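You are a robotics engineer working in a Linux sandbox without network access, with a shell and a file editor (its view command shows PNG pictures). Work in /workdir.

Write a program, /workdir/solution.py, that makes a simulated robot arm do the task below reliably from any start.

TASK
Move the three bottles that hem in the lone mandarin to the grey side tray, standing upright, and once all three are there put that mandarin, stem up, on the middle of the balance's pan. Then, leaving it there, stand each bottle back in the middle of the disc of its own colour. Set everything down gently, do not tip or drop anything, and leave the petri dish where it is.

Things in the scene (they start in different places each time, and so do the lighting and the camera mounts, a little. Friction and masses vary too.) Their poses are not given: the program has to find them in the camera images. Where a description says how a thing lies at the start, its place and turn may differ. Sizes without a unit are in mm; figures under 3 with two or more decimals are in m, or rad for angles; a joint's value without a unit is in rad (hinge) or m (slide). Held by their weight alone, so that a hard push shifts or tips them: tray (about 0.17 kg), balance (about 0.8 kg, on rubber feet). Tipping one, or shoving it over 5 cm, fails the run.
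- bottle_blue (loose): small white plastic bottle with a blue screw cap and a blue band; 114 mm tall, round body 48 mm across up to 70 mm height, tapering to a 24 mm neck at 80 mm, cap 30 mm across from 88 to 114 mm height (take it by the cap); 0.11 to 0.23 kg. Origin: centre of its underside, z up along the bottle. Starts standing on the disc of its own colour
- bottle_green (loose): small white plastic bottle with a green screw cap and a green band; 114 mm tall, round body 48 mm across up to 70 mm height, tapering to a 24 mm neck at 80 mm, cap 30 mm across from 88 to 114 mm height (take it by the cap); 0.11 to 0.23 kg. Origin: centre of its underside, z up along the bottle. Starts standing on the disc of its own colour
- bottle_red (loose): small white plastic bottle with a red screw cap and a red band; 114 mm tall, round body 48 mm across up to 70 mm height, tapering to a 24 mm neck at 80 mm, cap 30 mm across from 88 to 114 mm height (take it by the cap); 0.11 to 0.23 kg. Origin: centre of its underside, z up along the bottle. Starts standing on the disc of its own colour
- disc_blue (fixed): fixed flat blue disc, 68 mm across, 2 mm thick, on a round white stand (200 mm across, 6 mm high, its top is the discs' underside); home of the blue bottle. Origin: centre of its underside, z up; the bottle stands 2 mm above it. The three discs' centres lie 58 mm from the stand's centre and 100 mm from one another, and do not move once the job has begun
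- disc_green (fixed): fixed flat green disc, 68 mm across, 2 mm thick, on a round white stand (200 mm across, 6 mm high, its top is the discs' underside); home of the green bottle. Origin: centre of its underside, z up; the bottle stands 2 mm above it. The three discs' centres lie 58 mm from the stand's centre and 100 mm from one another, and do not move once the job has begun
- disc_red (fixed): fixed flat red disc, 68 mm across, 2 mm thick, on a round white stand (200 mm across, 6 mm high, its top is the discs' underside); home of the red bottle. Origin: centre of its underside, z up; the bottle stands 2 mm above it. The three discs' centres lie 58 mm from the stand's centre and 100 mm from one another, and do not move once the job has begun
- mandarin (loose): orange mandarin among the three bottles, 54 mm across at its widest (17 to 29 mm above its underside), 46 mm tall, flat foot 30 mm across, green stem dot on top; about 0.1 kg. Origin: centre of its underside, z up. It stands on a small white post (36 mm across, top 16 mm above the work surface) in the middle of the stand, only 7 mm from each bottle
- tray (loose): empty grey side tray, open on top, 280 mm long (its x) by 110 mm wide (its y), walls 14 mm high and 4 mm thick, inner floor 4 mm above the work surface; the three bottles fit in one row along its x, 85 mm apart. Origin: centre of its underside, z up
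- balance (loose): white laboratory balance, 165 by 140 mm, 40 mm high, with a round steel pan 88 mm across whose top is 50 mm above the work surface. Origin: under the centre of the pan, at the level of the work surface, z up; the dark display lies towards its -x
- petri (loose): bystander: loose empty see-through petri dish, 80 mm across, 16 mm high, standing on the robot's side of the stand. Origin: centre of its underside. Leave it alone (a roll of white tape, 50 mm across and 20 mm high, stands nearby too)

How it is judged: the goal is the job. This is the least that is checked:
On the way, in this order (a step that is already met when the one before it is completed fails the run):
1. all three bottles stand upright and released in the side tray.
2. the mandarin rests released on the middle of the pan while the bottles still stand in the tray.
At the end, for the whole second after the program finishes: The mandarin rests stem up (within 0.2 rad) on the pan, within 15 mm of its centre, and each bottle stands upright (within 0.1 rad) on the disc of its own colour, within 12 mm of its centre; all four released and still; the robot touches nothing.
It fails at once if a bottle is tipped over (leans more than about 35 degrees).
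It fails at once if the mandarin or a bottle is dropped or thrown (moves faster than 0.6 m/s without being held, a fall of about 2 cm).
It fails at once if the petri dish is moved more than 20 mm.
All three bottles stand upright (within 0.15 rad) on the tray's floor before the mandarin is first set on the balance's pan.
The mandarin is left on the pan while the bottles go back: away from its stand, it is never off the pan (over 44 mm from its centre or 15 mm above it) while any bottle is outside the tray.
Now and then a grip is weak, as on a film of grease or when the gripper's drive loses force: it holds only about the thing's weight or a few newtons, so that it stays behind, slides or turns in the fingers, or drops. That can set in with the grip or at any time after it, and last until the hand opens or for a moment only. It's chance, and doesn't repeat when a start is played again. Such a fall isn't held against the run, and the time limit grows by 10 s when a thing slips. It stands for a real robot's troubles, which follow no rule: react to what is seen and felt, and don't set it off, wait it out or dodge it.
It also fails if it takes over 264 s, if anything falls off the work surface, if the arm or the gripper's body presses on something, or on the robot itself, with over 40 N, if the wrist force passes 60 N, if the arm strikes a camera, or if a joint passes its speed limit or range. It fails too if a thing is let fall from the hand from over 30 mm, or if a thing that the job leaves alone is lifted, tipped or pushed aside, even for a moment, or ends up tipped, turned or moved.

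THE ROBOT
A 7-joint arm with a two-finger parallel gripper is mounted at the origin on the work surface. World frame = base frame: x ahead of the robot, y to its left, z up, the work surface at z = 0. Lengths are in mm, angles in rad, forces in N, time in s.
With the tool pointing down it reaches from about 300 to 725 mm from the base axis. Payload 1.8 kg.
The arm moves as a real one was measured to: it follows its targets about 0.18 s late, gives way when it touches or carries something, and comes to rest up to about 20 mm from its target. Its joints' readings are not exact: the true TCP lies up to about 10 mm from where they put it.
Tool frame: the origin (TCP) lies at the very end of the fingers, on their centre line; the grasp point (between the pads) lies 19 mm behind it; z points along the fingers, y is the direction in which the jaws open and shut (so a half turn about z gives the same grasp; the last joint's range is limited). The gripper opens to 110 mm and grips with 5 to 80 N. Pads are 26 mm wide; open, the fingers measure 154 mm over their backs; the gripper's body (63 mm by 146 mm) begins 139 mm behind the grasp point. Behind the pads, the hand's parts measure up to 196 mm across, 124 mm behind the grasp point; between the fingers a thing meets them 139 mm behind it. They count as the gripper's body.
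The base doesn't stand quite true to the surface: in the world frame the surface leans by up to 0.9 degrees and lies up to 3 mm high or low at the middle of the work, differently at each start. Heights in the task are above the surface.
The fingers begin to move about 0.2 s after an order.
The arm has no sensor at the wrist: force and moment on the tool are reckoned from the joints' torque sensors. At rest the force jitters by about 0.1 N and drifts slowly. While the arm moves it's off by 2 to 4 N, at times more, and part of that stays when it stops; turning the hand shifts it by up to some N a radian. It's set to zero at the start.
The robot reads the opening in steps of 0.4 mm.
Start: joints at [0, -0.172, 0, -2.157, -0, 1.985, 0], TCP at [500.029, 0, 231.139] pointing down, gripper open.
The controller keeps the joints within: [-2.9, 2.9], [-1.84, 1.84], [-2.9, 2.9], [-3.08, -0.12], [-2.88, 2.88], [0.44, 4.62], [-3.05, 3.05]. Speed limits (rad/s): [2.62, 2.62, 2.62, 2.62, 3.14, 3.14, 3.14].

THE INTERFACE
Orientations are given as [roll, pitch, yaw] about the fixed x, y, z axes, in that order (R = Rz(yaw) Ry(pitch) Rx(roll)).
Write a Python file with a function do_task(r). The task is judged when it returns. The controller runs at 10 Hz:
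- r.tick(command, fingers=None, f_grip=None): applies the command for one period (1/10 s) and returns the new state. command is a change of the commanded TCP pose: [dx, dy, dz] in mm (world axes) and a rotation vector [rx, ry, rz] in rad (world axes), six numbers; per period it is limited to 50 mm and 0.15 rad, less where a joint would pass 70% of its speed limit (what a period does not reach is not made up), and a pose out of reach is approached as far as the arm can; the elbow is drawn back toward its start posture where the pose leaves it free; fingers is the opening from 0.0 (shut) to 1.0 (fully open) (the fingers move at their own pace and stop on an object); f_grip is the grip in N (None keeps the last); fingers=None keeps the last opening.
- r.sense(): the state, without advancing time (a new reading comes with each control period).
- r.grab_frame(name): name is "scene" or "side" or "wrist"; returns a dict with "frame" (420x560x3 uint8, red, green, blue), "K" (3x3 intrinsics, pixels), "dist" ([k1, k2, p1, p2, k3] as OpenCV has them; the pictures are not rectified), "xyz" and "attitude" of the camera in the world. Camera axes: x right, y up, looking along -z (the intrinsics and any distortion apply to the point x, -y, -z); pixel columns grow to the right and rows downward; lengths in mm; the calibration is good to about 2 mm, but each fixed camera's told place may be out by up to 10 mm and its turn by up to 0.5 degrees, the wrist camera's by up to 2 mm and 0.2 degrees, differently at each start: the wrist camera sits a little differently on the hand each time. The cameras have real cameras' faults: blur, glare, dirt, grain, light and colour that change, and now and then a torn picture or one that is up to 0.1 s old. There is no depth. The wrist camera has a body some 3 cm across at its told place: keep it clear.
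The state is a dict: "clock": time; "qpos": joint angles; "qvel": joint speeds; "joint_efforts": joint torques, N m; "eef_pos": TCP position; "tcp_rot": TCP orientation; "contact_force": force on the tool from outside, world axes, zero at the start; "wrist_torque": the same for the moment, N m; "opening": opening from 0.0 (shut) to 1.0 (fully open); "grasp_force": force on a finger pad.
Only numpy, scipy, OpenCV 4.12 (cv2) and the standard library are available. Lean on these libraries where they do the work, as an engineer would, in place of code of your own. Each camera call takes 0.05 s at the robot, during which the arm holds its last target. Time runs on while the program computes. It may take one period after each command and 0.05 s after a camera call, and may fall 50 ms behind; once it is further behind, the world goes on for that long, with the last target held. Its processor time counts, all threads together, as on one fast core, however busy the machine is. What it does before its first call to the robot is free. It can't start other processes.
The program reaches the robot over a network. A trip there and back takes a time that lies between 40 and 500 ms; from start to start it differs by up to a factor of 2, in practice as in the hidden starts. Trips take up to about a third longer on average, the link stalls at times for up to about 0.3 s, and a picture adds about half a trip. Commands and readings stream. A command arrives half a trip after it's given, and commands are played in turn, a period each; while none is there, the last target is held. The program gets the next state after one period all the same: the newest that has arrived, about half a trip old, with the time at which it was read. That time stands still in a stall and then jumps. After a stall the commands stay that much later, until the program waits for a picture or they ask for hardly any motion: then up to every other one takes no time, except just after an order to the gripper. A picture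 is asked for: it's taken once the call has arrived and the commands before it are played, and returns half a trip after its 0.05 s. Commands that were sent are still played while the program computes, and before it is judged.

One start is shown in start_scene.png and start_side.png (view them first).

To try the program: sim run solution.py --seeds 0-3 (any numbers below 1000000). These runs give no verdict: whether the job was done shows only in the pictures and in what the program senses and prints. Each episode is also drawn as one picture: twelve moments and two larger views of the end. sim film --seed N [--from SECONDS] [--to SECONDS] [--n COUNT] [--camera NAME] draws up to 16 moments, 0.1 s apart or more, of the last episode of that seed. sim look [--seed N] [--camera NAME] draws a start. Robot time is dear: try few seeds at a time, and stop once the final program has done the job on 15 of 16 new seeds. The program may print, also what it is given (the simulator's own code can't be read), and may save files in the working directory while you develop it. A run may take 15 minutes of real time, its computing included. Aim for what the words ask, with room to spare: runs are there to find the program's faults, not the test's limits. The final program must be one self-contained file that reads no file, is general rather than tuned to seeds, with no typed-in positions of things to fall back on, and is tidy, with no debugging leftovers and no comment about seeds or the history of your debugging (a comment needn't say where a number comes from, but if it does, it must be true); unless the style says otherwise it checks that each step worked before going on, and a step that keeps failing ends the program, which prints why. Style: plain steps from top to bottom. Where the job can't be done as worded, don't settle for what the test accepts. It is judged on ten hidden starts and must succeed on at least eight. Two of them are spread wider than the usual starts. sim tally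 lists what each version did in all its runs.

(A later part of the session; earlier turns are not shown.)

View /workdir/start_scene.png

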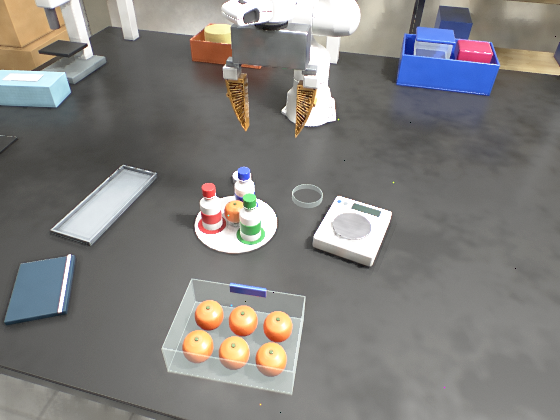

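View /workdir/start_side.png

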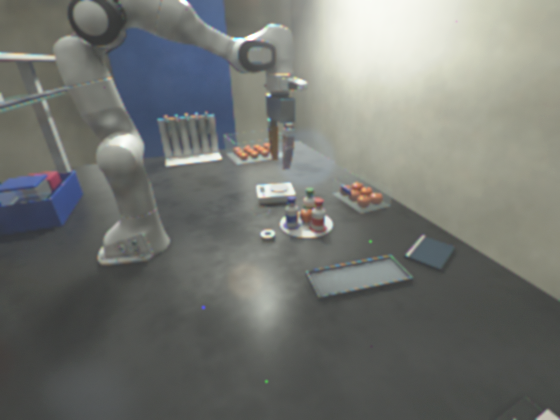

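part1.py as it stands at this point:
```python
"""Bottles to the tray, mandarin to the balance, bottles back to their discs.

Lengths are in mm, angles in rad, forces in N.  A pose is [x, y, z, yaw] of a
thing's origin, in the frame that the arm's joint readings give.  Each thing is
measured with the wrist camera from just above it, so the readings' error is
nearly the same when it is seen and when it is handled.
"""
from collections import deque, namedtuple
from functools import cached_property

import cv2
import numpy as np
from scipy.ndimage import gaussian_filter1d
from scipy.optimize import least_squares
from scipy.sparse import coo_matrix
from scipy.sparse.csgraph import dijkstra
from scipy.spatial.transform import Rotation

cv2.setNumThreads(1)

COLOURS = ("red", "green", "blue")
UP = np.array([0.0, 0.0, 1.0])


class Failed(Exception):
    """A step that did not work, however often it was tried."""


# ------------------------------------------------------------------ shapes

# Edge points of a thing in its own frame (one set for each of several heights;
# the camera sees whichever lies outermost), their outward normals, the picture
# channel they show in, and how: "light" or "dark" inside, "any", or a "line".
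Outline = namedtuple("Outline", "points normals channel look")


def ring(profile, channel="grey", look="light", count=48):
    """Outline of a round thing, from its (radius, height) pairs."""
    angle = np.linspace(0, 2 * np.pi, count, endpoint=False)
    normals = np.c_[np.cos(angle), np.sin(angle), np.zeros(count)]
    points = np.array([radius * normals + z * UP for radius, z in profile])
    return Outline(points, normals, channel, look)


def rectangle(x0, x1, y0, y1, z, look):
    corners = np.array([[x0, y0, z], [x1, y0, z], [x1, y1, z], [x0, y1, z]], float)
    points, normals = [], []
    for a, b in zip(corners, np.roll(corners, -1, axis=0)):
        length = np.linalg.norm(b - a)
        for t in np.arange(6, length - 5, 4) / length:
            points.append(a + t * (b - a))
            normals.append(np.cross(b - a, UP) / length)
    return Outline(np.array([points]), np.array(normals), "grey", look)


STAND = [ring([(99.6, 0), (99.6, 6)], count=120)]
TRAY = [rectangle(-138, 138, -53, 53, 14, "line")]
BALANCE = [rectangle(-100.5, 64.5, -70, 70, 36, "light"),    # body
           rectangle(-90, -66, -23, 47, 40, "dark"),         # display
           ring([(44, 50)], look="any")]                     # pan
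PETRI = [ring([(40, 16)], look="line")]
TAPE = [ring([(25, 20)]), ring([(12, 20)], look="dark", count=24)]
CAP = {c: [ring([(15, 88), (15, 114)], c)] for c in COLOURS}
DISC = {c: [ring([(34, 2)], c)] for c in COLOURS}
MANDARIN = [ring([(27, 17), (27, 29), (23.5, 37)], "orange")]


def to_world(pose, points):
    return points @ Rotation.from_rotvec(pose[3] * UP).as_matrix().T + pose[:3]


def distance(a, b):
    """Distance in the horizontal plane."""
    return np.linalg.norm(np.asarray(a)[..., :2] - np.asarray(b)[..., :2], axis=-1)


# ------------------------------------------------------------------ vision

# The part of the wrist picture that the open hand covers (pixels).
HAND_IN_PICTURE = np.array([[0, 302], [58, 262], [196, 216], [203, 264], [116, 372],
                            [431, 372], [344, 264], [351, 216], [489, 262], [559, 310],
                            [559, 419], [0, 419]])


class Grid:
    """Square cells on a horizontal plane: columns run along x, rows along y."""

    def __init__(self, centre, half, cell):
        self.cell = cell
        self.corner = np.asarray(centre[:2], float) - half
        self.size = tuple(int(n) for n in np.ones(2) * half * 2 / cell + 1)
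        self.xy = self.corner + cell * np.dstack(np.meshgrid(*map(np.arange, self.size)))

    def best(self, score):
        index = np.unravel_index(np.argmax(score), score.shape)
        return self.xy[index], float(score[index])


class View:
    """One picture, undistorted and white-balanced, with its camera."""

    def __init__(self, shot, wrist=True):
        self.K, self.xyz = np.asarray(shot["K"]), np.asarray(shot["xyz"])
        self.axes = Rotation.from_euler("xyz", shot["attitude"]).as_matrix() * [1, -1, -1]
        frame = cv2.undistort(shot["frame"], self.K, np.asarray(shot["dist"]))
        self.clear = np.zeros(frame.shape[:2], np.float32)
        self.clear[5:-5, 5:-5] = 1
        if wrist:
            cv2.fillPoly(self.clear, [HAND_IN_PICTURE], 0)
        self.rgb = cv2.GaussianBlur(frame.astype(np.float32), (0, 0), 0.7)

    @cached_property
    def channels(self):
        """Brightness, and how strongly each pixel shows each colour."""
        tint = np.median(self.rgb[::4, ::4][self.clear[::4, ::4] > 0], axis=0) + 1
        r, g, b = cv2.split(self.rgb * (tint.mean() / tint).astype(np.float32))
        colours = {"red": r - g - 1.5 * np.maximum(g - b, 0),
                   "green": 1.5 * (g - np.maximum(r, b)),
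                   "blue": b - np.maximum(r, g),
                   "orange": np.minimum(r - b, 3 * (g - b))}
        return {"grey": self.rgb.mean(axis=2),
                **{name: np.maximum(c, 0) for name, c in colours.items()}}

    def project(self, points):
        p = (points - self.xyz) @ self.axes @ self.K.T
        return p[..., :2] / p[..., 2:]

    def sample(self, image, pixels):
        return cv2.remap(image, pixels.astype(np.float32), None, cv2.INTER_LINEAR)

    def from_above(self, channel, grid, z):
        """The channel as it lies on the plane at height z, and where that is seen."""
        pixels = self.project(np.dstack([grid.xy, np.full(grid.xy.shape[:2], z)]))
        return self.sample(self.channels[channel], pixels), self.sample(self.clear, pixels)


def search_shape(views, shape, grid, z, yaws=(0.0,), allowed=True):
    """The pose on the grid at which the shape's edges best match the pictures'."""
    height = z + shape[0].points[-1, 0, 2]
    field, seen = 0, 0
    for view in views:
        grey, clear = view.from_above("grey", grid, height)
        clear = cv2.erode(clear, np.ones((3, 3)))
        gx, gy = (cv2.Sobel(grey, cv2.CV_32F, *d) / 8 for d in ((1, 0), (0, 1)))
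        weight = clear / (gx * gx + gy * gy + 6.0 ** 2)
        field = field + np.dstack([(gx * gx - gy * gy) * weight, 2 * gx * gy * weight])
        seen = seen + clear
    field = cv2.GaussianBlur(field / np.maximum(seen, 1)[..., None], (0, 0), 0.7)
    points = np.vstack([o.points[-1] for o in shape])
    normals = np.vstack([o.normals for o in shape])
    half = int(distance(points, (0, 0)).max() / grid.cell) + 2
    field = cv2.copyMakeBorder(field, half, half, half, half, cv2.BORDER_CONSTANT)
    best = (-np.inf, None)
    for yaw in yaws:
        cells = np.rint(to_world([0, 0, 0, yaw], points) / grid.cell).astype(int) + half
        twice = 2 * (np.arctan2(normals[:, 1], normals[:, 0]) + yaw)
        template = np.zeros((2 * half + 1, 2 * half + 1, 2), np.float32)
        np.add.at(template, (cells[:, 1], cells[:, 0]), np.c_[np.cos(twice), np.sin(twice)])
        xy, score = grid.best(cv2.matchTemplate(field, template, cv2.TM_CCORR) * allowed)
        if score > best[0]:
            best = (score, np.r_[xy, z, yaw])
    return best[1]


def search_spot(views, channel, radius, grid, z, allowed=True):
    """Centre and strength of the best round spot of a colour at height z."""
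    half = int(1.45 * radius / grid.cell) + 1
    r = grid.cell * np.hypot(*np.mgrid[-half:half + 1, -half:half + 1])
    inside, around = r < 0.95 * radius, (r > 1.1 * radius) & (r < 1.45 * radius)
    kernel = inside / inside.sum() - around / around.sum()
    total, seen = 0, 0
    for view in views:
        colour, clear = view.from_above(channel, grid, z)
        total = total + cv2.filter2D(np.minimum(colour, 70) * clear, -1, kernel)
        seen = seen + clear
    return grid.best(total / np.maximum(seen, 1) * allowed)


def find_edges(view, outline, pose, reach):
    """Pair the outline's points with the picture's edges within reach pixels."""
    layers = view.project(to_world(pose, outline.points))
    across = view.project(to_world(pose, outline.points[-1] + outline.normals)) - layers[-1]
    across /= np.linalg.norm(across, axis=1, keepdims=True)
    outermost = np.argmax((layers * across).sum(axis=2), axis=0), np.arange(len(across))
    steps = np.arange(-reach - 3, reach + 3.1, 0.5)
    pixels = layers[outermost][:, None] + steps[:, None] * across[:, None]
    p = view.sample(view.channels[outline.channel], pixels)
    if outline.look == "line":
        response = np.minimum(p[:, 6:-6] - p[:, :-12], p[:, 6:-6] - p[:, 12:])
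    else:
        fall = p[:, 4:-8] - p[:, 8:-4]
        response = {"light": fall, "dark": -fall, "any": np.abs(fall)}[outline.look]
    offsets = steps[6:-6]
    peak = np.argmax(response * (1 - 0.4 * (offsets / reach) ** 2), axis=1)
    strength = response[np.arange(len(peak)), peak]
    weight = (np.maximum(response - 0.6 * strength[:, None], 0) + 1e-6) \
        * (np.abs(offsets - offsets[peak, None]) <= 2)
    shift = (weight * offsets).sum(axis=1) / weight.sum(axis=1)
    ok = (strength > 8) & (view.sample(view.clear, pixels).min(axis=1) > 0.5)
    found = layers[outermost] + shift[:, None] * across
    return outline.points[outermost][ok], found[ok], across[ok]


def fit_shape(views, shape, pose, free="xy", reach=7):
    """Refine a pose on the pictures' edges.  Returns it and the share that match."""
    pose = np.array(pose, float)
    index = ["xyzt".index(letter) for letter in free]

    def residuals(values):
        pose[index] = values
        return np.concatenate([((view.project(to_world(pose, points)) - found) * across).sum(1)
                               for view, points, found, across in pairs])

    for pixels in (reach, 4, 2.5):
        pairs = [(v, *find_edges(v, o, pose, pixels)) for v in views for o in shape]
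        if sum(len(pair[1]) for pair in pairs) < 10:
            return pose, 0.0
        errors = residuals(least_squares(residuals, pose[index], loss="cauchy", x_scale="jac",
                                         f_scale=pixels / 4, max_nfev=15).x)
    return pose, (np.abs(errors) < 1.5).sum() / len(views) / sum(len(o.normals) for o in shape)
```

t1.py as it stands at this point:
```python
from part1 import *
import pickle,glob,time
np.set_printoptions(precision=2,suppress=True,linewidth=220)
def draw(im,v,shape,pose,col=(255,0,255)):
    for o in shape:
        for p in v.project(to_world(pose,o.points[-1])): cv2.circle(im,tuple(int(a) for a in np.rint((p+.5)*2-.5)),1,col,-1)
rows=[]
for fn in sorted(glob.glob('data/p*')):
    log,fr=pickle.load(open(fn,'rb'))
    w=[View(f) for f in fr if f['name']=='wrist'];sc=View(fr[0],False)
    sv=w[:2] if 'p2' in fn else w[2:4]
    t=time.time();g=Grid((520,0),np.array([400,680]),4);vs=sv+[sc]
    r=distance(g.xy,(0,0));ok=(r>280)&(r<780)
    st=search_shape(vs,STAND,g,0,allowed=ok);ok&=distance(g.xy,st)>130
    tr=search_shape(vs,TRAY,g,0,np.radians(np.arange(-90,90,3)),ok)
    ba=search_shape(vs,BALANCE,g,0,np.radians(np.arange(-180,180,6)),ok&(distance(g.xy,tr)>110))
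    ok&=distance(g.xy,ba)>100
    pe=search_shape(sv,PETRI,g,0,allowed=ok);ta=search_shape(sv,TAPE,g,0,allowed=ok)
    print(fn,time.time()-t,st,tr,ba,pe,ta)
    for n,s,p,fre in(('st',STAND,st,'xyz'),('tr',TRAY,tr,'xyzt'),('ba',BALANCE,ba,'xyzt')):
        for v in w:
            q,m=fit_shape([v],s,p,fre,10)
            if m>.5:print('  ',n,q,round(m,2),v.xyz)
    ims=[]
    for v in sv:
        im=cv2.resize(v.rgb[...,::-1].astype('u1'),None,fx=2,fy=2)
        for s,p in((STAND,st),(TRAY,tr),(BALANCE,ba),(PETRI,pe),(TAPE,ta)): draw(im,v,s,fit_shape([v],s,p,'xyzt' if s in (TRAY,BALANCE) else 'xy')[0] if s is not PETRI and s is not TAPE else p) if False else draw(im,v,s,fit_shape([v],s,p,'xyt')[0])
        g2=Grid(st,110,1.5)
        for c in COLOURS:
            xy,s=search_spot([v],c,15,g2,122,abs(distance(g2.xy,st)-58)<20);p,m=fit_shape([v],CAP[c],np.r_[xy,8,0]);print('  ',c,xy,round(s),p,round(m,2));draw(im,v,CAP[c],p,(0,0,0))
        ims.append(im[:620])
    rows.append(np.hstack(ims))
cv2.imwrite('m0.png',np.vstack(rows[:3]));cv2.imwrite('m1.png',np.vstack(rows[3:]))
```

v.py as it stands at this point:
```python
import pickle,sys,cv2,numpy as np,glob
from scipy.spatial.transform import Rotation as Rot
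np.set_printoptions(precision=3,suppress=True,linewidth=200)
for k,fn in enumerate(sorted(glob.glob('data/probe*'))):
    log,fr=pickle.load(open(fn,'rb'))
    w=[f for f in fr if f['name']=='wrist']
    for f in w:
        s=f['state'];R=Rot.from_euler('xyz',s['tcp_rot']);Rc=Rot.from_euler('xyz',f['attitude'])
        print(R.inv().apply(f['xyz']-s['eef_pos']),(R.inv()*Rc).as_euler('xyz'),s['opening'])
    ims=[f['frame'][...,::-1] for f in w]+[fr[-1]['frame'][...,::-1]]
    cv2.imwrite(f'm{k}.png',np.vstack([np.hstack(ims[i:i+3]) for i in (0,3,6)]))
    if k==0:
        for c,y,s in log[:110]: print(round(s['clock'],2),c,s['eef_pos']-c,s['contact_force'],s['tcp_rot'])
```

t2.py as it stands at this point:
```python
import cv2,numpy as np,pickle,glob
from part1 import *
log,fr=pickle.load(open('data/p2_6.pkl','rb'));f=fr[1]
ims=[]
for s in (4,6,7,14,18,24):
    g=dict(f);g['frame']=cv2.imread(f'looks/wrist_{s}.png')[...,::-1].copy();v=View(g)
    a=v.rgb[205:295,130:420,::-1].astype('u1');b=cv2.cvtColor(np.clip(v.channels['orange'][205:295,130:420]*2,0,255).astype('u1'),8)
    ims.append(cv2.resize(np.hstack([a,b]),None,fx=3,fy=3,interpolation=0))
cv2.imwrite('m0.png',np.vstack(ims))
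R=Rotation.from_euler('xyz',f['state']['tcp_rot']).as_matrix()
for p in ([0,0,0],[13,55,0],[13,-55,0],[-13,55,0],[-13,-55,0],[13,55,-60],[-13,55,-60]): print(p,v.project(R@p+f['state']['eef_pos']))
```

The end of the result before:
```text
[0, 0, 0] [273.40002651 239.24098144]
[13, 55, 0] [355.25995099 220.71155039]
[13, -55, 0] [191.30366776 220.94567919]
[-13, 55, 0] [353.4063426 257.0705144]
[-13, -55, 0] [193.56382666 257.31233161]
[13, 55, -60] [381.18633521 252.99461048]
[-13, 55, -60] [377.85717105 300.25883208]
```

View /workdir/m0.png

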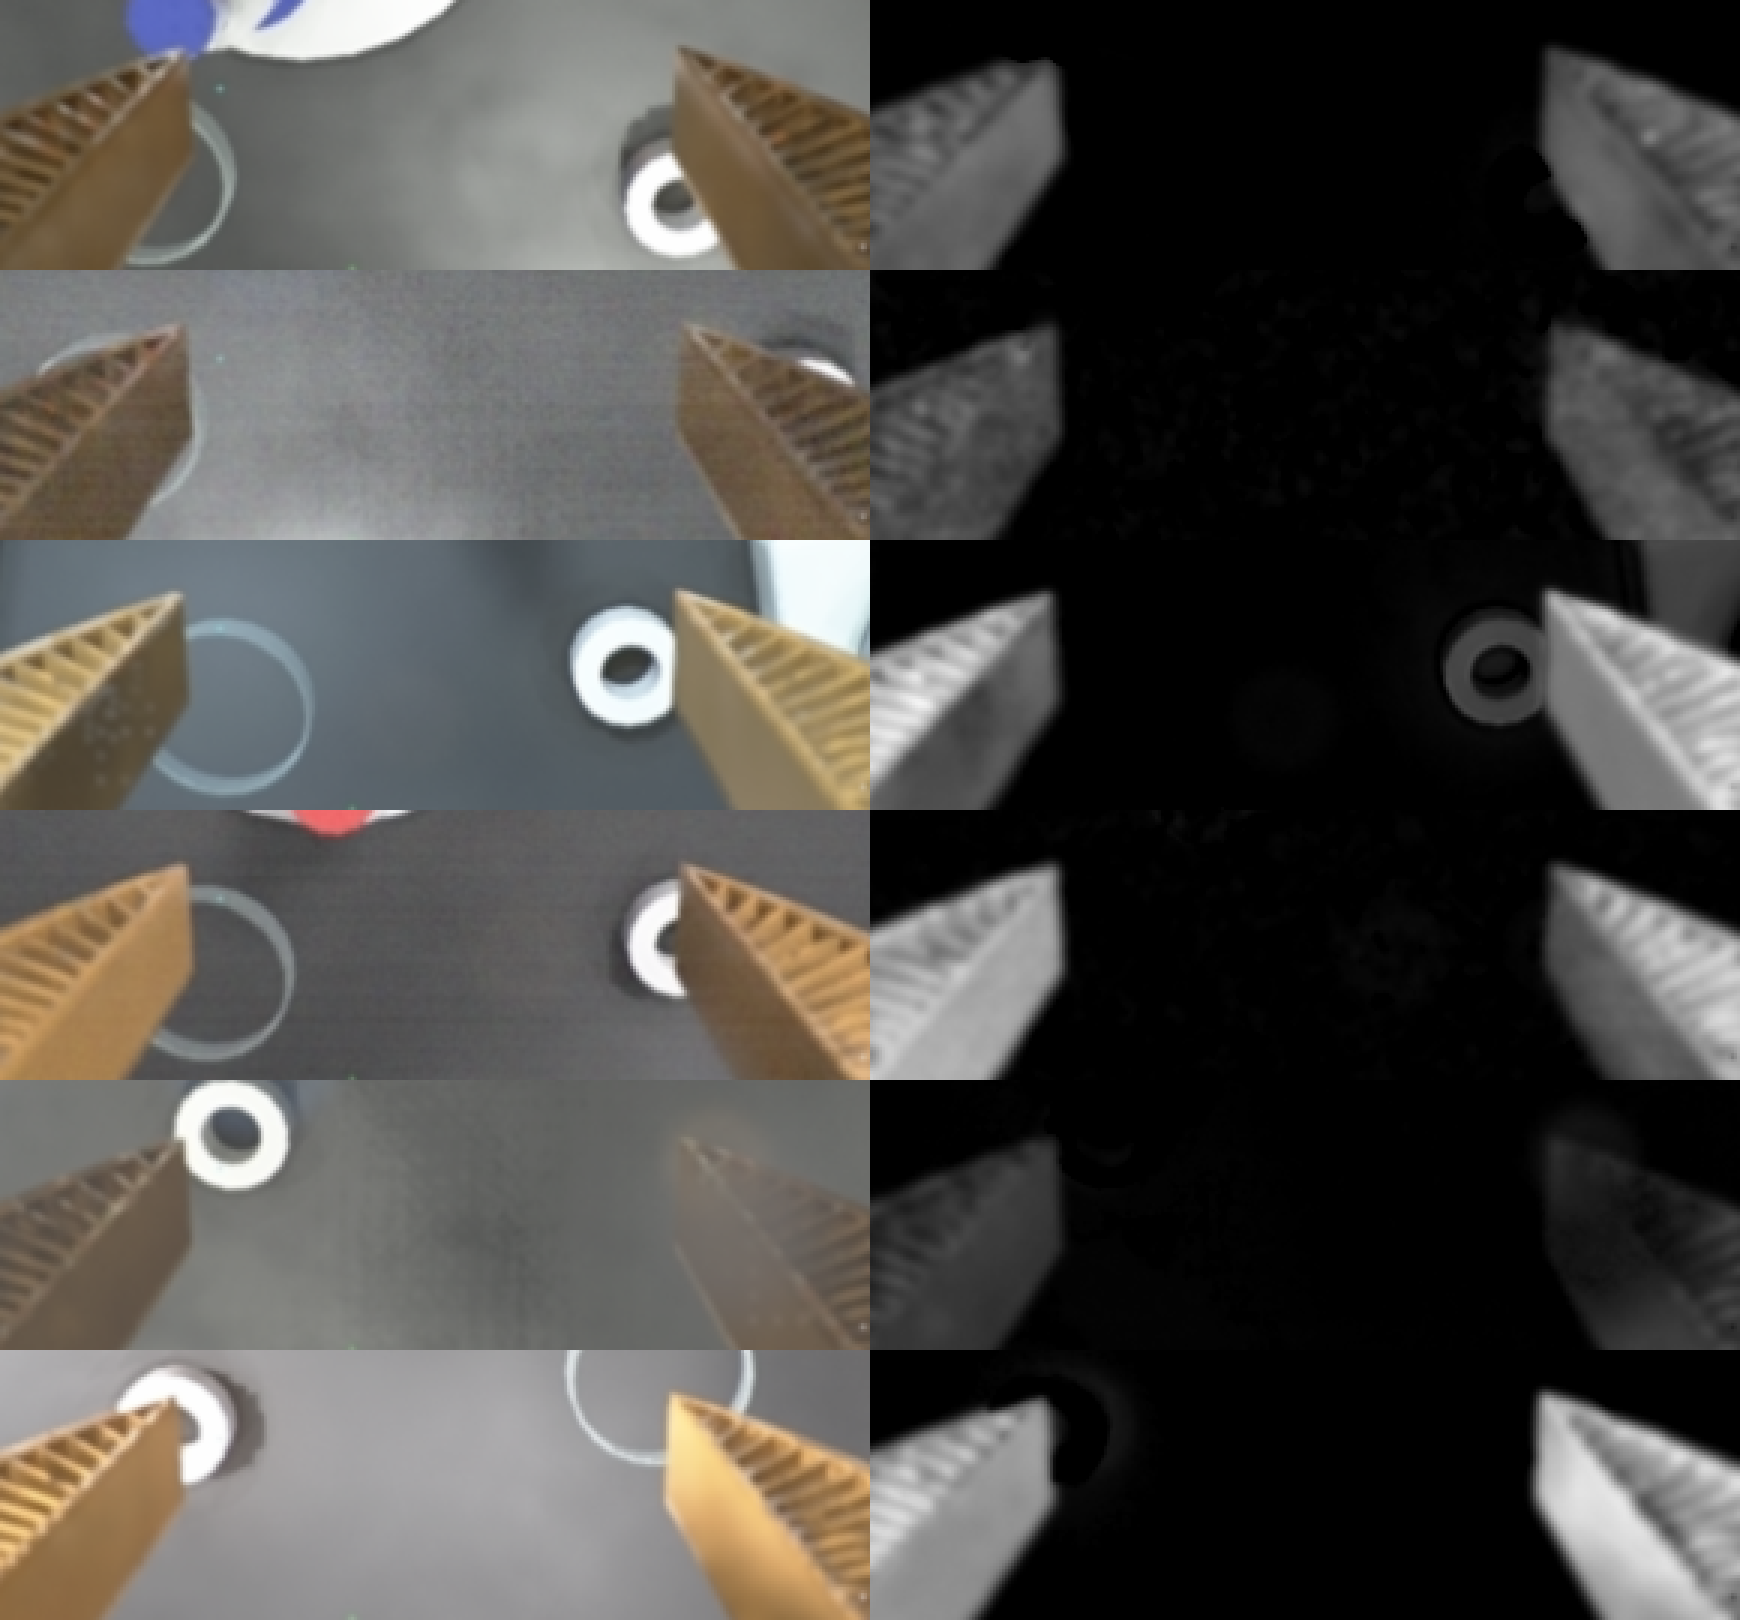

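```bash
cd /workdir; python3 - <<'E'
s=open('part1.py').read()
s=s.replace('''import numpy as np
from scipy.ndimage''','''import numpy as np
from scipy import fft
from scipy.ndimage''')
a=s.index('def search_shape');b=s.index('def search_spot')
s=s[:a]+'''def search_shape(views, shape, grid, z, yaws=(0.0,), allowed=True):
    """The pose on the grid at which the shape's edges best match the pictures'.

    An edge's direction is held as a complex number of twice its angle, so that
    light-on-dark and dark-on-light count alike.
    """
    points = np.vstack([o.points[-1] for o in shape])
    normals = np.vstack([o.normals for o in shape])
    margin = int(distance(points, (0, 0)).max() / grid.cell) + 2
    size = [fft.next_fast_len(n + margin) for n in grid.xy.shape[:2]]
    spectra = []
    for view in views:
        grey, clear = view.from_above("grey", grid, z + points[0, 2])
        slope = (cv2.Sobel(grey, -1, 1, 0) + 1j * cv2.Sobel(grey, -1, 0, 1)) / 8
        edges = cv2.erode(clear, np.ones((3, 3))) * slope ** 2 / (np.abs(slope) ** 2 + 36)
        spectra.append(fft.fft2(edges, size))
    slack = np.ones((5, 5))     # the pictures disagree by a few cells
    best = (-np.inf, None)
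    for yaw in yaws:
        cells = np.rint(to_world([0, 0, 0, yaw], points) / grid.cell).astype(int)
        template = np.zeros(size, np.complex64)
        np.add.at(template, (cells[:, 1], cells[:, 0]),
                  ((normals[:, 0] + 1j * normals[:, 1]) * np.exp(1j * yaw)) ** 2)
        template = fft.fft2(template).conj()
        total = 0
        for spectrum in spectra:
            match = fft.ifft2(spectrum * template).real[:grid.size[1], :grid.size[0]].copy()
            total = total + cv2.dilate(match, slack) + 0.3 * match
        xy, score = grid.best(total * allowed)
        if score > best[0]:
            best = (score, np.r_[xy, z, yaw])
    return best[1]


'''+s[b:]
s=s.replace('''        return {"grey": self.rgb.mean(axis=2),
''','''        return {"grey": self.rgb.mean(axis=2),
                "stem": cv2.morphologyEx(r, cv2.MORPH_BLACKHAT, np.ones((21, 21))),
''')
s=s.replace('''MANDARIN = [''','''FINGERTIPS = [Outline(      # of the open hand, in the tool frame: ends and rear edges
    np.array([[(x, 55 * side, 0) for x in np.linspace(-10, 10, 16)]
              + [(-13, 55 * side, z) for z in np.linspace(-45, -6, 16)]], float),
    np.array([(0, -side, 0)] * 16 + [(-0.6, -0.8 * side, 0)] * 16), "orange", "light")
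    for side in (-1, 1)]
MANDARIN = [''')
open('part1.py','w').write(s)
E
cat > part2.py <<'E'


# ------------------------------------------------------------------ arm

PERIOD = 0.1
FULL_OPENING = 110.0
CAMERA_AHEAD = 75.0     # of the TCP, along x; the hand keeps its start orientation

# How far friction leaves the TCP from its target when it moves down, level or
# up: outward from the base, upward, and tilted about the sideways axis.
LAG_DOWN = np.array([-4.0, 0.4, 0.019])
LAG_LEVEL = np.array([2.0, -5.0, 0.0])
LAG_UP = np.array([5.0, -9.4, -0.012])


def sample_path(corners, speed):
    """One point for each period along a polyline, with a soft start and stop."""
    corners = np.asarray(corners, float)
    along = np.r_[0, np.cumsum(np.linalg.norm(np.diff(corners, axis=0), axis=1))]
    pace = np.convolve(np.ones(int(along[-1] / speed / PERIOD) + 1),
                       np.hanning(4 + int(speed / 50))[1:-1])
    stops = np.cumsum(pace) / pace.sum() * along[-1]
    return np.column_stack([np.interp(stops, along, axis) for axis in corners.T])


class Arm:
    """Moves the TCP, always pointing down, and makes up for the joints' friction."""

    def __init__(self, r):
        self.r = r
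        self.state = r.sense()
        self.goal = self.position.copy()
        self.sent = np.r_[self.goal, 0, 0, 0]
        self.lag = np.zeros(3)
        self.trims = deque([np.zeros(6)] * 8, maxlen=8)     # over the loop's delay
        self.goals = deque([self.goal] * 12, maxlen=12)
        self.states = deque([self.state], maxlen=40)
        self.mount_error = np.zeros(3)

    @property
    def position(self):
        return np.asarray(self.state["eef_pos"], float)

    @property
    def opening(self):
        return self.state["opening"] * FULL_OPENING

    def error(self):
        """How far the TCP is beside its recent path, and how far it is tilted."""
        goals = np.array(self.goals)
        nearest = goals[np.argmin(np.linalg.norm(goals - self.position, axis=1))]
        tilt = Rotation.from_euler("xyz", self.state["tcp_rot"]) * Rotation.from_euler("x", np.pi)
        return np.r_[self.position - nearest, tilt.as_rotvec()] * [1, 1, 0, 1, 1, 0]

    def step(self, goal=None, steer=False, opening=None, grip=None):
        """One period.  With steer, the measured error is trimmed away as well."""
        goal = self.goal if goal is None else goal
        length = np.linalg.norm(goal - self.goal)
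        trim = self.trims[-1]
        if length > 0:
            climb = (goal[2] - self.goal[2]) / length
            lag = LAG_UP if climb > 0.5 else LAG_DOWN if climb < -0.5 else LAG_LEVEL
            self.lag = self.lag + min(0.5, length / 2) * (lag - self.lag)
        if steer:
            trim = trim - 0.3 * (self.error() + trim - self.trims[0])
            trim = np.clip(trim, *np.outer([-1, 1], [12, 12, 0, 0.03, 0.03, 0]))
        else:
            trim = trim * np.exp(-length / 100)
        x, y = goal[:2] / np.linalg.norm(goal[:2])
        out, up, tilt = self.lag
        target = np.r_[goal, 0, 0, 0] + trim - [out * x, out * y, up, -tilt * y, tilt * x, 0]
        self.state = self.r.tick(list(target - self.sent), f_grip=grip,
                                 fingers=None if opening is None else opening / FULL_OPENING)
        self.goal, self.sent = goal, target
        self.goals.append(goal)
        self.trims.append(trim)
        self.states.append(self.state)

    def move(self, corners, speed, steer=False, opening=None, until=lambda: False):
        """Follow a polyline.  Returns False if until() cut the move short."""
        for goal in sample_path([self.goal, *corners], speed):
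            self.step(goal, steer, opening)
            if until():
                return False
        return True

    def wait(self, seconds, until=lambda: False, steer=False):
        """Hold the goal for so long, or until the condition is met, which is returned."""
        for _ in range(round(seconds / PERIOD)):
            self.step(steer=steer)
            if until():
                return True
        return False

    def recent(self, key, seconds):
        """A reading's values over the last seconds of the robot's own clock."""
        since = self.state["clock"] - seconds
        first = max([i for i, s in enumerate(self.states) if s["clock"] <= since], default=0)
        return np.array([s[key] for s in list(self.states)[first:]])

    def at_rest(self):
        return np.ptp(self.recent("eef_pos", 0.15), axis=0).max() < 0.7

    def travel(self, target, clear_height):
        """Take the empty hand to a target, no lower than clear_height on the way."""
        height = max(clear_height, min(self.goal[2], target[2]))
        if distance(self.goal, target) < 15:
            self.move([target], 150, opening=FULL_OPENING)
            return
        if self.goal[2] < height - 5:
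            self.move([np.r_[self.goal[:2], height]], 150)
        self.move([np.r_[target[:2], max(height, target[2])], target], 300, opening=FULL_OPENING)

    def look(self):
        """A wrist picture, taken once the arm has come to rest."""
        self.wait(0.4)
        shot = self.r.grab_frame("wrist")
        self.state = self.r.sense()
        return View({**shot, "xyz": shot["xyz"] - self.mount_error})

    def calibrate_camera(self):
        """Find how the wrist camera sits, from where it sees the open fingertips."""
        turn = Rotation.from_euler("xyz", self.state["tcp_rot"]).as_matrix()
        tips = [o._replace(points=o.points @ turn.T, normals=o.normals @ turn.T)
                for o in FINGERTIPS]
        for _ in range(3):
            view = View(self.r.grab_frame("wrist"), wrist=False)
            pose, match = fit_shape([view], tips, np.r_[self.position, 0])
            if match > 0.4 and distance(pose, self.position) < 4:
                self.mount_error = pose[:3] - self.position
                return
        print("The fingertips are not clear in the picture: using the camera's told place.")


# ------------------------------------------------------------------ scene

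STAND_TOP, DISC_TOP, POST_TOP, TRAY_FLOOR, PAN_TOP = 6.0, 8.0, 16.0, 4.0, 50.0
TRAVEL_HEIGHT = 155.0   # of the TCP over the surface: above the bottles' caps


class Thing:
    """Something to be moved, and where its underside was last known to be."""

    def __init__(self, name, position):
        self.name, self.position = name, np.array(position[:3], float)
        self.is_bottle = name in COLOURS
        if self.is_bottle:
            self.label, self.shape, self.channel = name + " bottle", CAP[name], name
            self.radius, self.height, self.width = 24, 114, 30    # width: where it is gripped
            self.spot_height = 112      # where its round patch of colour is seen
            self.tcp_height = 85        # of the fingertips over its underside, when held
            self.jaws, self.grip, self.carry_height = 62, 30, 48
        else:
            self.label, self.shape, self.channel = name, MANDARIN, "orange"
            self.radius, self.height, self.width = 27, 46, 54
            self.spot_height = 27
            self.tcp_height = 9
            self.jaws, self.grip, self.carry_height = 84, 20, 32


class Scene:
    """What has been found so far."""

    def __init__(self):
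        self.stand = self.tray = self.balance = None    # poses
        self.things = {}
        self.discs = {}
        self.low_things = []    # centre and radius of what can be carried over
        self.tall_things = []   # and of what cannot

    def surface(self, xy):
        """Height of the work surface, between the places where it was measured."""
        known = np.array([self.stand, self.tray, self.balance])
        return np.average(known[:, 2], weights=1 / (distance(known, xy) + 1) ** 3)

    def within(self, pose, xy):
        """A place in the frame of the tray or the balance."""
        return to_world([0, 0, 0, -pose[3]], np.r_[xy[:2] - pose[:2], 0])[:2]

    def support(self, xy):
        """Height of whatever a thing standing at xy stands on."""
        on_balance = self.within(self.balance, xy)
        if distance(xy, self.stand) < 15:
            return self.stand[2] + POST_TOP
        if distance(xy, self.stand) < 100:
            return self.stand[2] + DISC_TOP
        if np.all(np.abs(self.within(self.tray, xy)) < (140, 55)):
            return self.tray[2] + TRAY_FLOOR
        if np.all(np.abs(on_balance + (18, 0)) < (82, 70)):
            return self.balance[2] + (PAN_TOP if distance(xy, self.balance) < 44 else 40)
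        return self.surface(xy)

    def route(self, thing, start, end):
        """A way on the plane round the tall things and, where it can, the low ones."""
        grid = Grid((start[:2] + end[:2]) / 2, np.abs(end - start)[:2] / 2 + 150, 6)
        tall = self.tall_things + [(t.position, t.radius)
                                   for t in self.things.values() if t is not thing]
        if distance(end, self.balance) > 44 and distance(start, self.balance) > 110:
            tall += [(to_world(self.balance, np.array([x, y, 0])), 42)
                     for x in (-66, -18, 30) for y in (-35, 35)]
        cost = 1.0 + np.maximum(np.abs(distance(grid.xy, (0, 0)) - 530) - 210, 0)
        for things, weight in ((tall, 40), (self.low_things, 4)):
            for centre, radius in things:
                gap = distance(grid.xy, centre) - radius - thing.radius
                cost += weight * np.clip(1 - gap / 35, 0, 2) ** 3
        cells = np.arange(cost.size).reshape(cost.shape)
        a = cells[2:-2, 2:-2].ravel()
        hops = [(0, 1), (1, 0), (1, 1), (1, -1), (1, 2), (2, 1), (1, -2), (2, -1)]
        b = np.concatenate([a + row * cost.shape[1] + column for row, column in hops])
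        a = np.tile(a, len(hops))
        xy, cost = grid.xy.reshape(-1, 2), cost.ravel()
        graph = coo_matrix((distance(xy[a], xy[b]) * (cost[a] + cost[b]), (a, b)), (cost.size,) * 2)
        first, last = (int(np.argmin(distance(xy, p))) for p in (start, end))
        towards_end = dijkstra(graph, False, last, return_predecessors=True)[1]
        way = [first]
        while way[-1] != last:
            way.append(towards_end[way[-1]])
        padded = np.vstack([[start[:2]] * 4, xy[way[1:-1]], [end[:2]] * 4])
        return gaussian_filter1d(padded, 1.0, axis=0, mode="nearest")


def survey(arm, scene):
    """Find the stand, the tray, the balance and the bystanders, roughly."""
    overview = View(arm.r.grab_frame("scene"), wrist=False)
    views = []
    for y in (190, -190):
        arm.travel(np.array([490.0, y, 400]), 0)
        views.append(arm.look())
    both = views + [overview]
    grid = Grid((550, 0), np.array([400, 660]), 5)
    free = np.abs(distance(grid.xy, (0, 0)) - 540) < 260

    colourful = 1.0
    for colour in COLOURS:
        amount = sum(np.multiply(*v.from_above(colour, grid, 40)) for v in both)
        colourful = colourful * np.clip(cv2.blur(amount, (45, 45)), 0.3, 1)
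    scene.stand = search_shape(both, STAND, grid, 0, allowed=free * colourful)
    free &= distance(grid.xy, scene.stand) > 130
    scene.tray = search_shape(both, TRAY, grid, 0, np.radians(range(-90, 90, 3)), free)
    free &= distance(grid.xy, scene.tray) > 90
    scene.balance = search_shape(both, BALANCE, grid, 0, np.radians(range(-180, 180, 6)), free)
    free &= distance(grid.xy, scene.balance) > 100
    scene.low_things = [(search_shape(views, PETRI, grid, 0, allowed=free), 40),
                        (search_shape(views, TAPE, grid, 0, allowed=free), 25)]

    # The other mandarins mark their see-through box, which reaches well beyond them.
    free = distance(grid.xy, scene.stand) > 140
    for _ in range(8):
        xy, strength = search_spot([overview], "orange", 27, grid, 30, free)
        if strength > 25:
            scene.tall_things.append((xy, 60))
        free &= distance(grid.xy, xy) > 45


def measure(arm, name, shape, rough, height=230.0):
    """Look at the stand, tray or balance from straight above.  Returns pose and view."""
    turns = shape is not STAND
    for aside in ((0, 0), (-30, 40), (-30, -40)):
        arm.travel(np.r_[rough[:2] + aside - (CAMERA_AHEAD - 10, 0), height], TRAVEL_HEIGHT)
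        view = arm.look()
        grid = Grid(rough, 200, 2.5)
        yaws = rough[3] + np.radians(np.arange(-7.5, 8, 1.5)) if turns else (0.0,)
        pose = search_shape([view], shape, grid, rough[2], yaws, distance(grid.xy, rough) < 45)
        pose, match = fit_shape([view], shape, pose, "xyzt" if turns else "xyz")
        if match > 0.45 and abs(pose[2]) < 20:
            return pose, view
    raise Failed(f"could not make out the {name}")


def find_bottles(scene, view):
    """The three caps stand evenly round the stand's centre, in either order."""
    grid = Grid(scene.stand, 110, 1.5)
    height = scene.stand[2] + DISC_TOP
    circle = np.abs(distance(grid.xy, scene.stand) - 58) < 8
    spots = {c: search_spot([view], c, 15, grid, height + 112, circle) for c in COLOURS}
    best, second, weakest = sorted(COLOURS, key=lambda c: -spots[c][1])
    places = {best: spots[best][0], second: spots[second][0]}
    places[weakest] = 3 * scene.stand[:2] - places[best] - places[second]
    if abs(distance(places[best], places[second]) - 100) > 15:
        raise Failed("could not make out the bottles on the stand")
    for colour, xy in places.items():
        scene.things[colour] = Thing(colour, np.r_[xy, height])
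        scene.discs[colour] = np.r_[xy, height]
    scene.things["mandarin"] = Thing("mandarin", scene.stand[:3] + POST_TOP * UP)


def measure_discs(arm, scene):
    """Measure the discs while they are bare."""
    arm.travel(scene.stand[:3] + (10 - CAMERA_AHEAD, 0, TRAVEL_HEIGHT), TRAVEL_HEIGHT)
    view = arm.look()
    for colour, centre in scene.discs.items():
        pose, match = fit_shape([view], DISC[colour], np.r_[centre - 2 * UP, 0])
        if match > 0.5 and distance(pose, centre) < 8:
            scene.discs[colour] = np.r_[pose[:2], centre[2]]


# ------------------------------------------------------------------ handling

HOVER = 35.0            # of the fingertips over a thing's top, for a close look


def see(arm, scene, thing, within=25):
    """Look for the thing from just above its last known place, and note where it is."""
    for aside in ((0, 0, 0), (-25, 0, 15)):
        arm.travel(thing.position + aside + (thing.height + HOVER) * UP,
                   scene.surface(thing.position) + TRAVEL_HEIGHT - 10)
        view = arm.look()
        grid = Grid(thing.position, 80, 1)
        xy, strength = search_spot([view], thing.channel, thing.width / 2, grid,
                                   thing.position[2] + thing.spot_height,
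                                   distance(grid.xy, thing.position) < within)
        pose, match = fit_shape([view], thing.shape, np.r_[xy, thing.position[2], 0], reach=5)
        if strength > 10 and match > 0.45:
            thing.position = pose[:3]
            return view
    return None


def find(arm, scene, thing):
    """See the thing where it was left, or else search round there from higher up."""
    view = see(arm, scene, thing)
    last = thing.position
    for height in (260, 400):
        if view is not None:
            break
        arm.travel(np.r_[last[:2] - (CAMERA_AHEAD, 0), height], TRAVEL_HEIGHT)
        grid = Grid(last, height, 2)
        allowed = np.abs(distance(grid.xy, (0, 0)) - 520) < 250
        for centre, radius in scene.tall_things:
            allowed &= distance(grid.xy, centre) > radius - 15
        xy, strength = search_spot([arm.look()], thing.channel, thing.width / 2, grid,
                                   scene.surface(last) + thing.spot_height, allowed)
        if strength > 10:
            thing.position = np.r_[xy, scene.support(xy)]
            view = see(arm, scene, thing)
    if view is None:
        raise Failed(f"cannot find the {thing.label} standing anywhere")
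    return view


def stem_lean(view, mandarin):
    """Angle of the mandarin's stem from the vertical."""
    grid = Grid(mandarin.position, 35, 0.5)
    xy, strength = search_spot([view], "stem", 4, grid, mandarin.position[2] + mandarin.height,
                               distance(grid.xy, mandarin.position) < 20)
    return np.arcsin(distance(xy, mandarin.position) / 23) if strength > 6 else np.pi / 2


def holding(arm, thing):
    return abs(arm.opening - thing.width) < 8


def let_go(arm, thing):
    """Open the jaws and lift the hand clear."""
    arm.step(opening=thing.jaws)
    if not arm.wait(3, lambda: arm.opening > thing.width + 12):
        raise Failed("the gripper does not open")
    arm.move([arm.goal + (thing.height + HOVER - thing.tcp_height) * UP], 90)


def grasp(arm, thing):
    """Go down round the thing and grip it.  Returns its offset from the TCP, or None."""
    target = thing.position + thing.tcp_height * UP
    above = np.r_[target[:2], thing.position[2] + thing.height + HOVER - 15]
    arm.move([above, target], 45, steer=True, opening=thing.jaws)
    arm.wait(3, lambda: arm.at_rest() and distance(arm.position, target) < 1.2
             and abs(arm.position[2] - target[2]) < 4, steer=True)
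    offset = (thing.position - arm.position) * (1, 0, 1)    # the jaws centre it along y
    arm.step(opening=0, grip=thing.grip)
    arm.wait(3, lambda: arm.opening < thing.jaws - 10 and np.ptp(arm.recent("opening", 0.25)) < 0.005)
    if holding(arm, thing) and arm.state["grasp_force"] > thing.grip / 3:
        return offset
    return None


def carry(arm, scene, thing, offset, place):
    """Lift the thing and bring it over a place, low down.  False if it is lost."""
    start = arm.goal + offset
    way = scene.route(thing, start, place)
    heights = np.array([scene.surface(xy) for xy in way]) + thing.carry_height
    for end in (start, place):
        heights = np.maximum(heights, end[2] + 22 - 0.6 * np.maximum(distance(way, end) - 125, 0))
    path = np.c_[way, heights]

    # While it rises, a bottle is drawn away from the mandarin beside it.
    away = (start - scene.things["mandarin"].position) * (1, 1, 0)
    away *= 8 / np.linalg.norm(away) if thing.is_bottle and np.linalg.norm(away) < 70 else 0
    lift = np.array([start + 5 * UP, start + 18 * UP + away, path[0] + away])
    path = path[(distance(path, start) > 20) | (distance(path, place) < 1)]

    def lost():
        return not holding(arm, thing)

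    return (arm.move(lift - offset, 40, until=lost) and not arm.wait(0.4, lost)
            and arm.move(path - offset, 130, until=lost))


def set_down(arm, thing, offset, place):
    """Lower the thing until it is felt to stand.  False if it is lost or finds no ground."""
    target = place - offset
    arm.wait(0.5)
    arm.move([target + 8 * UP], 25, steer=True)
    arm.move([target - 9 * UP], 8, steer=True)
    arm.wait(1.5)
    arm.move([np.r_[arm.goal[:2], arm.position[2] - 1]], 30)
    arm.wait(0.2)
    return holding(arm, thing)


def transfer(arm, scene, thing, place, tolerance):
    """Move a thing to a place and see that it stands there; try again if it does not."""
    view = find(arm, scene, thing)
    for _ in range(5):
        offset = grasp(arm, thing)
        if offset is None:
            print(f"No firm grip on the {thing.label}.")
        elif carry(arm, scene, thing, offset, place) and set_down(arm, thing, offset, place):
            thing.position = place.copy()
        else:
            print(f"The {thing.label} slipped out of the hand.")
            thing.position = np.r_[arm.position[:2], scene.support(arm.position)]
        let_go(arm, thing)
        view = find(arm, scene, thing)
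        miss = distance(thing.position, place)
        if not thing.is_bottle and stem_lean(view, thing) > 0.5:
            raise Failed("the mandarin does not lie stem up")
        if miss < tolerance:
            print(f"{arm.state['clock']:5.1f} s: the {thing.label} stands {miss:.1f} mm from its mark.")
            return
    raise Failed(f"the {thing.label} could not be brought to its place")


# ------------------------------------------------------------------ the job

def run(arm):
    scene = Scene()

    # 1. Find everything, then measure it from close by.
    arm.calibrate_camera()
    survey(arm, scene)
    fixtures = [("tray", TRAY), ("balance", BALANCE)]
    for name, shape in sorted(fixtures, key=lambda f: distance(getattr(scene, f[0]), arm.goal)):
        setattr(scene, name, measure(arm, name, shape, getattr(scene, name))[0])
    scene.stand, view = measure(arm, "stand", STAND, scene.stand, height=200.0)
    find_bottles(scene, view)

    # 2. Bottles to the tray: the nearest bottle first, to the farthest slot.
    bottles = sorted((scene.things[c] for c in COLOURS),
                     key=lambda b: distance(b.position, scene.tray))
    slots = sorted((to_world(scene.tray, np.array([x, 0, TRAY_FLOOR])) for x in (-85, 0, 85)),
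                   key=lambda slot: -distance(slot, scene.stand))
    for bottle, slot in zip(bottles, slots):
        transfer(arm, scene, bottle, slot, tolerance=15)

    # 3. The mandarin to the middle of the pan.
    measure_discs(arm, scene)
    transfer(arm, scene, scene.things["mandarin"], scene.balance[:3] + PAN_TOP * UP, tolerance=7)

    # 4. Each bottle back to its disc.
    for bottle in reversed(bottles):
        transfer(arm, scene, bottle, scene.discs[bottle.name], tolerance=6)


def do_task(r):
    try:
        run(Arm(r))
        print("The job is done.")
    except Failed as reason:
        print(f"Stopped: {reason}.")
E
cat > wrap.py <<'E'


# ---- development recorder
import pickle, sys, traceback, os
_inner = do_task
class _Rec:
    def __init__(s, r): s.r=r; s.log=[]; s.fr=[]; s.ev=[]; s.arm=None
    def _who(s):
        f=sys._getframe(2); n=[]
        while f is not None and f.f_code.co_name not in ('run','do_task'):
            n.append(f.f_code.co_name); f=f.f_back
        return '/'.join(reversed([k for k in n if k not in ('step','transfer')]))
    def tick(s,c,fingers=None,f_grip=None):
        st=s.r.tick(c,fingers=fingers,f_grip=f_grip); l=sys._getframe(1).f_locals
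        s.log.append((s._who(),np.array(l['goal']),np.array(l['target']),fingers,st)); return st
    def sense(s): return s.r.sense()
    def grab_frame(s,n):
        f=s.r.grab_frame(n); s.fr.append(dict(f,name=n,who=s._who(),state=s.r.sense(),i=len(s.log))); return f
def do_task(r):
    rec=_Rec(r); g=globals()
    def spy(name):
        fn=g[name]
        def w(*a,**k):
            o=fn(*a,**k)
            if name=='fit_shape':
                sh=a[1]; nm=[n for n,v in dict(stand=STAND,tray=TRAY,bal=BALANCE,mand=MANDARIN,**{'cap_'+c:CAP[c] for c in COLOURS},**{'disc_'+c:DISC[c] for c in COLOURS}).items() if v is sh]
                rec.ev.append(('fit',len(rec.fr)-1,nm[0] if nm else 'tips',np.array(a[2]),o[0].copy(),o[1]))
            elif name=='search_spot': rec.ev.append(('spot',len(rec.fr)-1,a[1],o))
            elif name=='survey': rec.ev.append(('survey',0,pickle.loads(pickle.dumps({k:v for k,v in vars(a[1]).items()}))))
            else: rec.ev.append((name,len(rec.fr)-1,o))
            return o
        g[name]=w
    for n in ('fit_shape','search_spot','stem_lean','survey'): spy(n)
    try: _inner(rec)
    finally:
        tag=int(rec.fr[1]['xyz'][0]*1000)%100000 if len(rec.fr)>1 else 0
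        k=0
        while os.path.exists(f'data/r_{tag}_{k}.pkl'): k+=1
        pickle.dump((rec.log,rec.fr,rec.ev),open(f'data/r_{tag}_{k}.pkl','wb')); print(f'rec r_{tag}_{k}')
E
cat part1.py part2.py > solution.py; cat solution.py wrap.py > dev.py
cat > t3.py <<'E'
from solution import *
import pickle,glob,time
np.set_printoptions(precision=2,suppress=True,linewidth=220)
class R:
    def __init__(s,st,f): s.st=st;s.f=f
    def sense(s): return s.st
    def grab_frame(s,n): return s.f
log,fr=pickle.load(open(sorted(glob.glob('data/probe*'))[0],'rb'));f=fr[2]
ms=[]
for s in range(4,28):
    g=dict(f);g['frame']=cv2.imread(f'looks/wrist_{s}.png')[...,::-1].copy()
    a=Arm(R(f['state'],g));a.calibrate_camera();ms.append(a.mount_error)
print(np.array(ms).T,np.mean(ms,0))
for fn in sorted(glob.glob('data/p*')):
    log,fr=pickle.load(open(fn,'rb'));w=[View(f) for f in fr if f['name']=='wrist']
    sv=w[:2] if 'p2' in fn else w[2:4]
    class A:
        r=R(None,fr[0])
        def travel(s,*a):pass
        def look(s):return sv.pop(0)
    sc=Scene();t=time.time();survey(A(),sc);print(time.time()-t,vars(sc))
E
python3 t3.py
```

```text
[[ 0.18  1.44 -0.24 -0.15 -0.44  0.37 -0.81 -1.7   0.69  0.16 -0.22  0.23 -1.06  1.7  -2.43 -0.24  0.1   0.77 -0.42 -0.48  1.78 -0.64 -2.05  0.2 ]
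 [ 0.2  -0.13 -0.36  0.75  0.59 -0.73  1.62 -0.7   0.38 -0.92 -0.4   1.96  0.35  0.26  0.38  1.32 -0.14 -0.03 -0.12 -0.05  1.8   1.45  0.74 -1.08]
 [ 0.    0.    0.    0.    0.    0.    0.    0.    0.    0.    0.    0.    0.    0.    0.    0.    0.    0.    0.    0.    0.    0.    0.    0.  ]] [-0.14  0.3   0.  ]
0.8126347064971924 {'stand': array([590., -65.,   0.,   0.]), 'tray': array([530., 315.,   0.,   0.]), 'balance': array([ 475.  , -345.  ,    0.  ,    0.31]), 'things': {}, 'discs': {}, 'low_things': [(array([420.,  95.,   0.,   0.]), 40), (array([415.,  90.,   0.,   0.]), 25)], 'tall_things': [(array([875.,  75.]), 60), (array([815.,  55.]), 60), (array([915., -50.]), 60), (array([830., -10.]), 60), (array([895.,  10.]), 60), (array([855., -70.]), 60), (array([ 150., -170.]), 60)]}
0.7946529388427734 {'stand': array([680.,  65.,   0.,   0.]), 'tray': array([490. , 355. ,   0. ,  -0.1]), 'balance': array([ 570.  , -290.  ,    0.  ,   -0.21]), 'things': {}, 'discs': {}, 'low_things': [(array([ 460., -100.,    0.,    0.]), 40), (array([445., 115.,   0.,   0.]), 25)], 'tall_things': [(array([870., 245.]), 60), (array([895., 115.]), 60), (array([880., 180.]), 60), (array([805., 230.]), 60), (array([830., 100.]), 60), (array([815., 165.]), 60), (array([ 150., -165.]), 60), (array([150.,  10.]), 60)]}
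0.8008182048797607 {'stand': array([580., -35.,   0.,   0.]), 'tray': array([ 420.  , -285.  ,    0.  ,   -0.21]), 'balance': array([505.  , 375.  ,   0.  ,  -0.31]), 'things': {}, 'discs': {}, 'low_things': [(array([425., 105.,   0.,   0.]), 40), (array([ 435., -115.,    0.,    0.]), 25)], 'tall_things': [(array([ 150., -185.]), 60), (array([150.,   5.]), 60), (array([795., 145.]), 60), (array([810.,  85.]), 60), (array([ 195., -165.]), 60), (array([790., 210.]), 60)]}
0.8894915580749512 {'stand': array([645., 110.,   0.,   0.]), 'tray': array([440., 320.,   0.,   0.]), 'balance': array([ 485.  , -310.  ,    0.  ,    0.21]), 'things': {}, 'discs': {}, 'low_things': [(array([ 450., -110.,    0.,    0.]), 40), (array([390., 160.,   0.,   0.]), 25)], 'tall_things': [(array([905.,  65.]), 60), (array([840.,  55.]), 60), (array([850., -10.]), 60), (array([915.,   0.]), 60), (array([865., -75.]), 60), (array([925., -65.]), 60), (array([ 150., -165.]), 60)]}
0.7759096622467041 {'stand': array([510., -10.,   0.,   0.]), 'tray': array([560., 235.,   0.,   0.]), 'balance': array([ 485., -390.,    0.,    0.]), 'things': {}, 'discs': {}, 'low_things': [(array([ 420., -135.,    0.,    0.]), 40), (array([ 410., -130.,    0.,    0.]), 25)], 'tall_things': [(array([850., 130.]), 60), (array([785., 130.]), 60), (array([785.,  -5.]), 60), (array([855.,  65.]), 60), (array([785.,  60.]), 60), (array([855.,  -5.]), 60), (array([ 150., -170.]), 60)]}
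```

```bash
cd /workdir; python3 - <<'E'
s=open('solution.py').read()
s=s.replace('''    scene.low_things = [(search_shape(views, PETRI, grid, 0, allowed=free), 40),
                        (search_shape(views, TAPE, grid, 0, allowed=free), 25)]
''','''    tape = search_shape(views, TAPE, grid, 0, allowed=free)
    petri = search_shape(views, PETRI, grid, 0, allowed=free & (distance(grid.xy, tape) > 60))
    scene.low_things = [(tape, 25), (petri, 40)]
''')
s=s.replace("    free = distance(grid.xy, scene.stand) > 140\n","    free = (distance(grid.xy, scene.stand) > 140) & (distance(grid.xy, (0, 0)) > 400)\n")
open('solution.py','w').write(s)
E
cat solution.py wrap.py > dev.py; time sim run dev.py --seeds 2
```

```text
seed 2: ran (222.6 s, 0.5 s of it while the program computed)
  peaks (forces smoothed over 0.04 s; joint_speed as a share of its limit): {'wrist_N': 8.21, 'joint_speed': 0.26}
  printed:
     39.6 s: the red bottle stands 5.7 mm from its mark.
     64.3 s: the green bottle stands 6.3 mm from its mark.
     90.3 s: the blue bottle stands 3.2 mm from its mark.
    112.5 s: the mandarin stands 2.6 mm from its mark.
    154.3 s: the blue bottle stands 1.9 mm from its mark.
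    181.0 s: the green bottle stands 4.9 mm from its mark.
    221.0 s: the red bottle stands 0.7 mm from its mark.
    The job is done.
    rec r_76839_0
seed 2 drawn, picture: /workdir/pics/film_6_2.png
1 run

real	7m52.115s
user	0m0.047s
sys	0m0.020s
```

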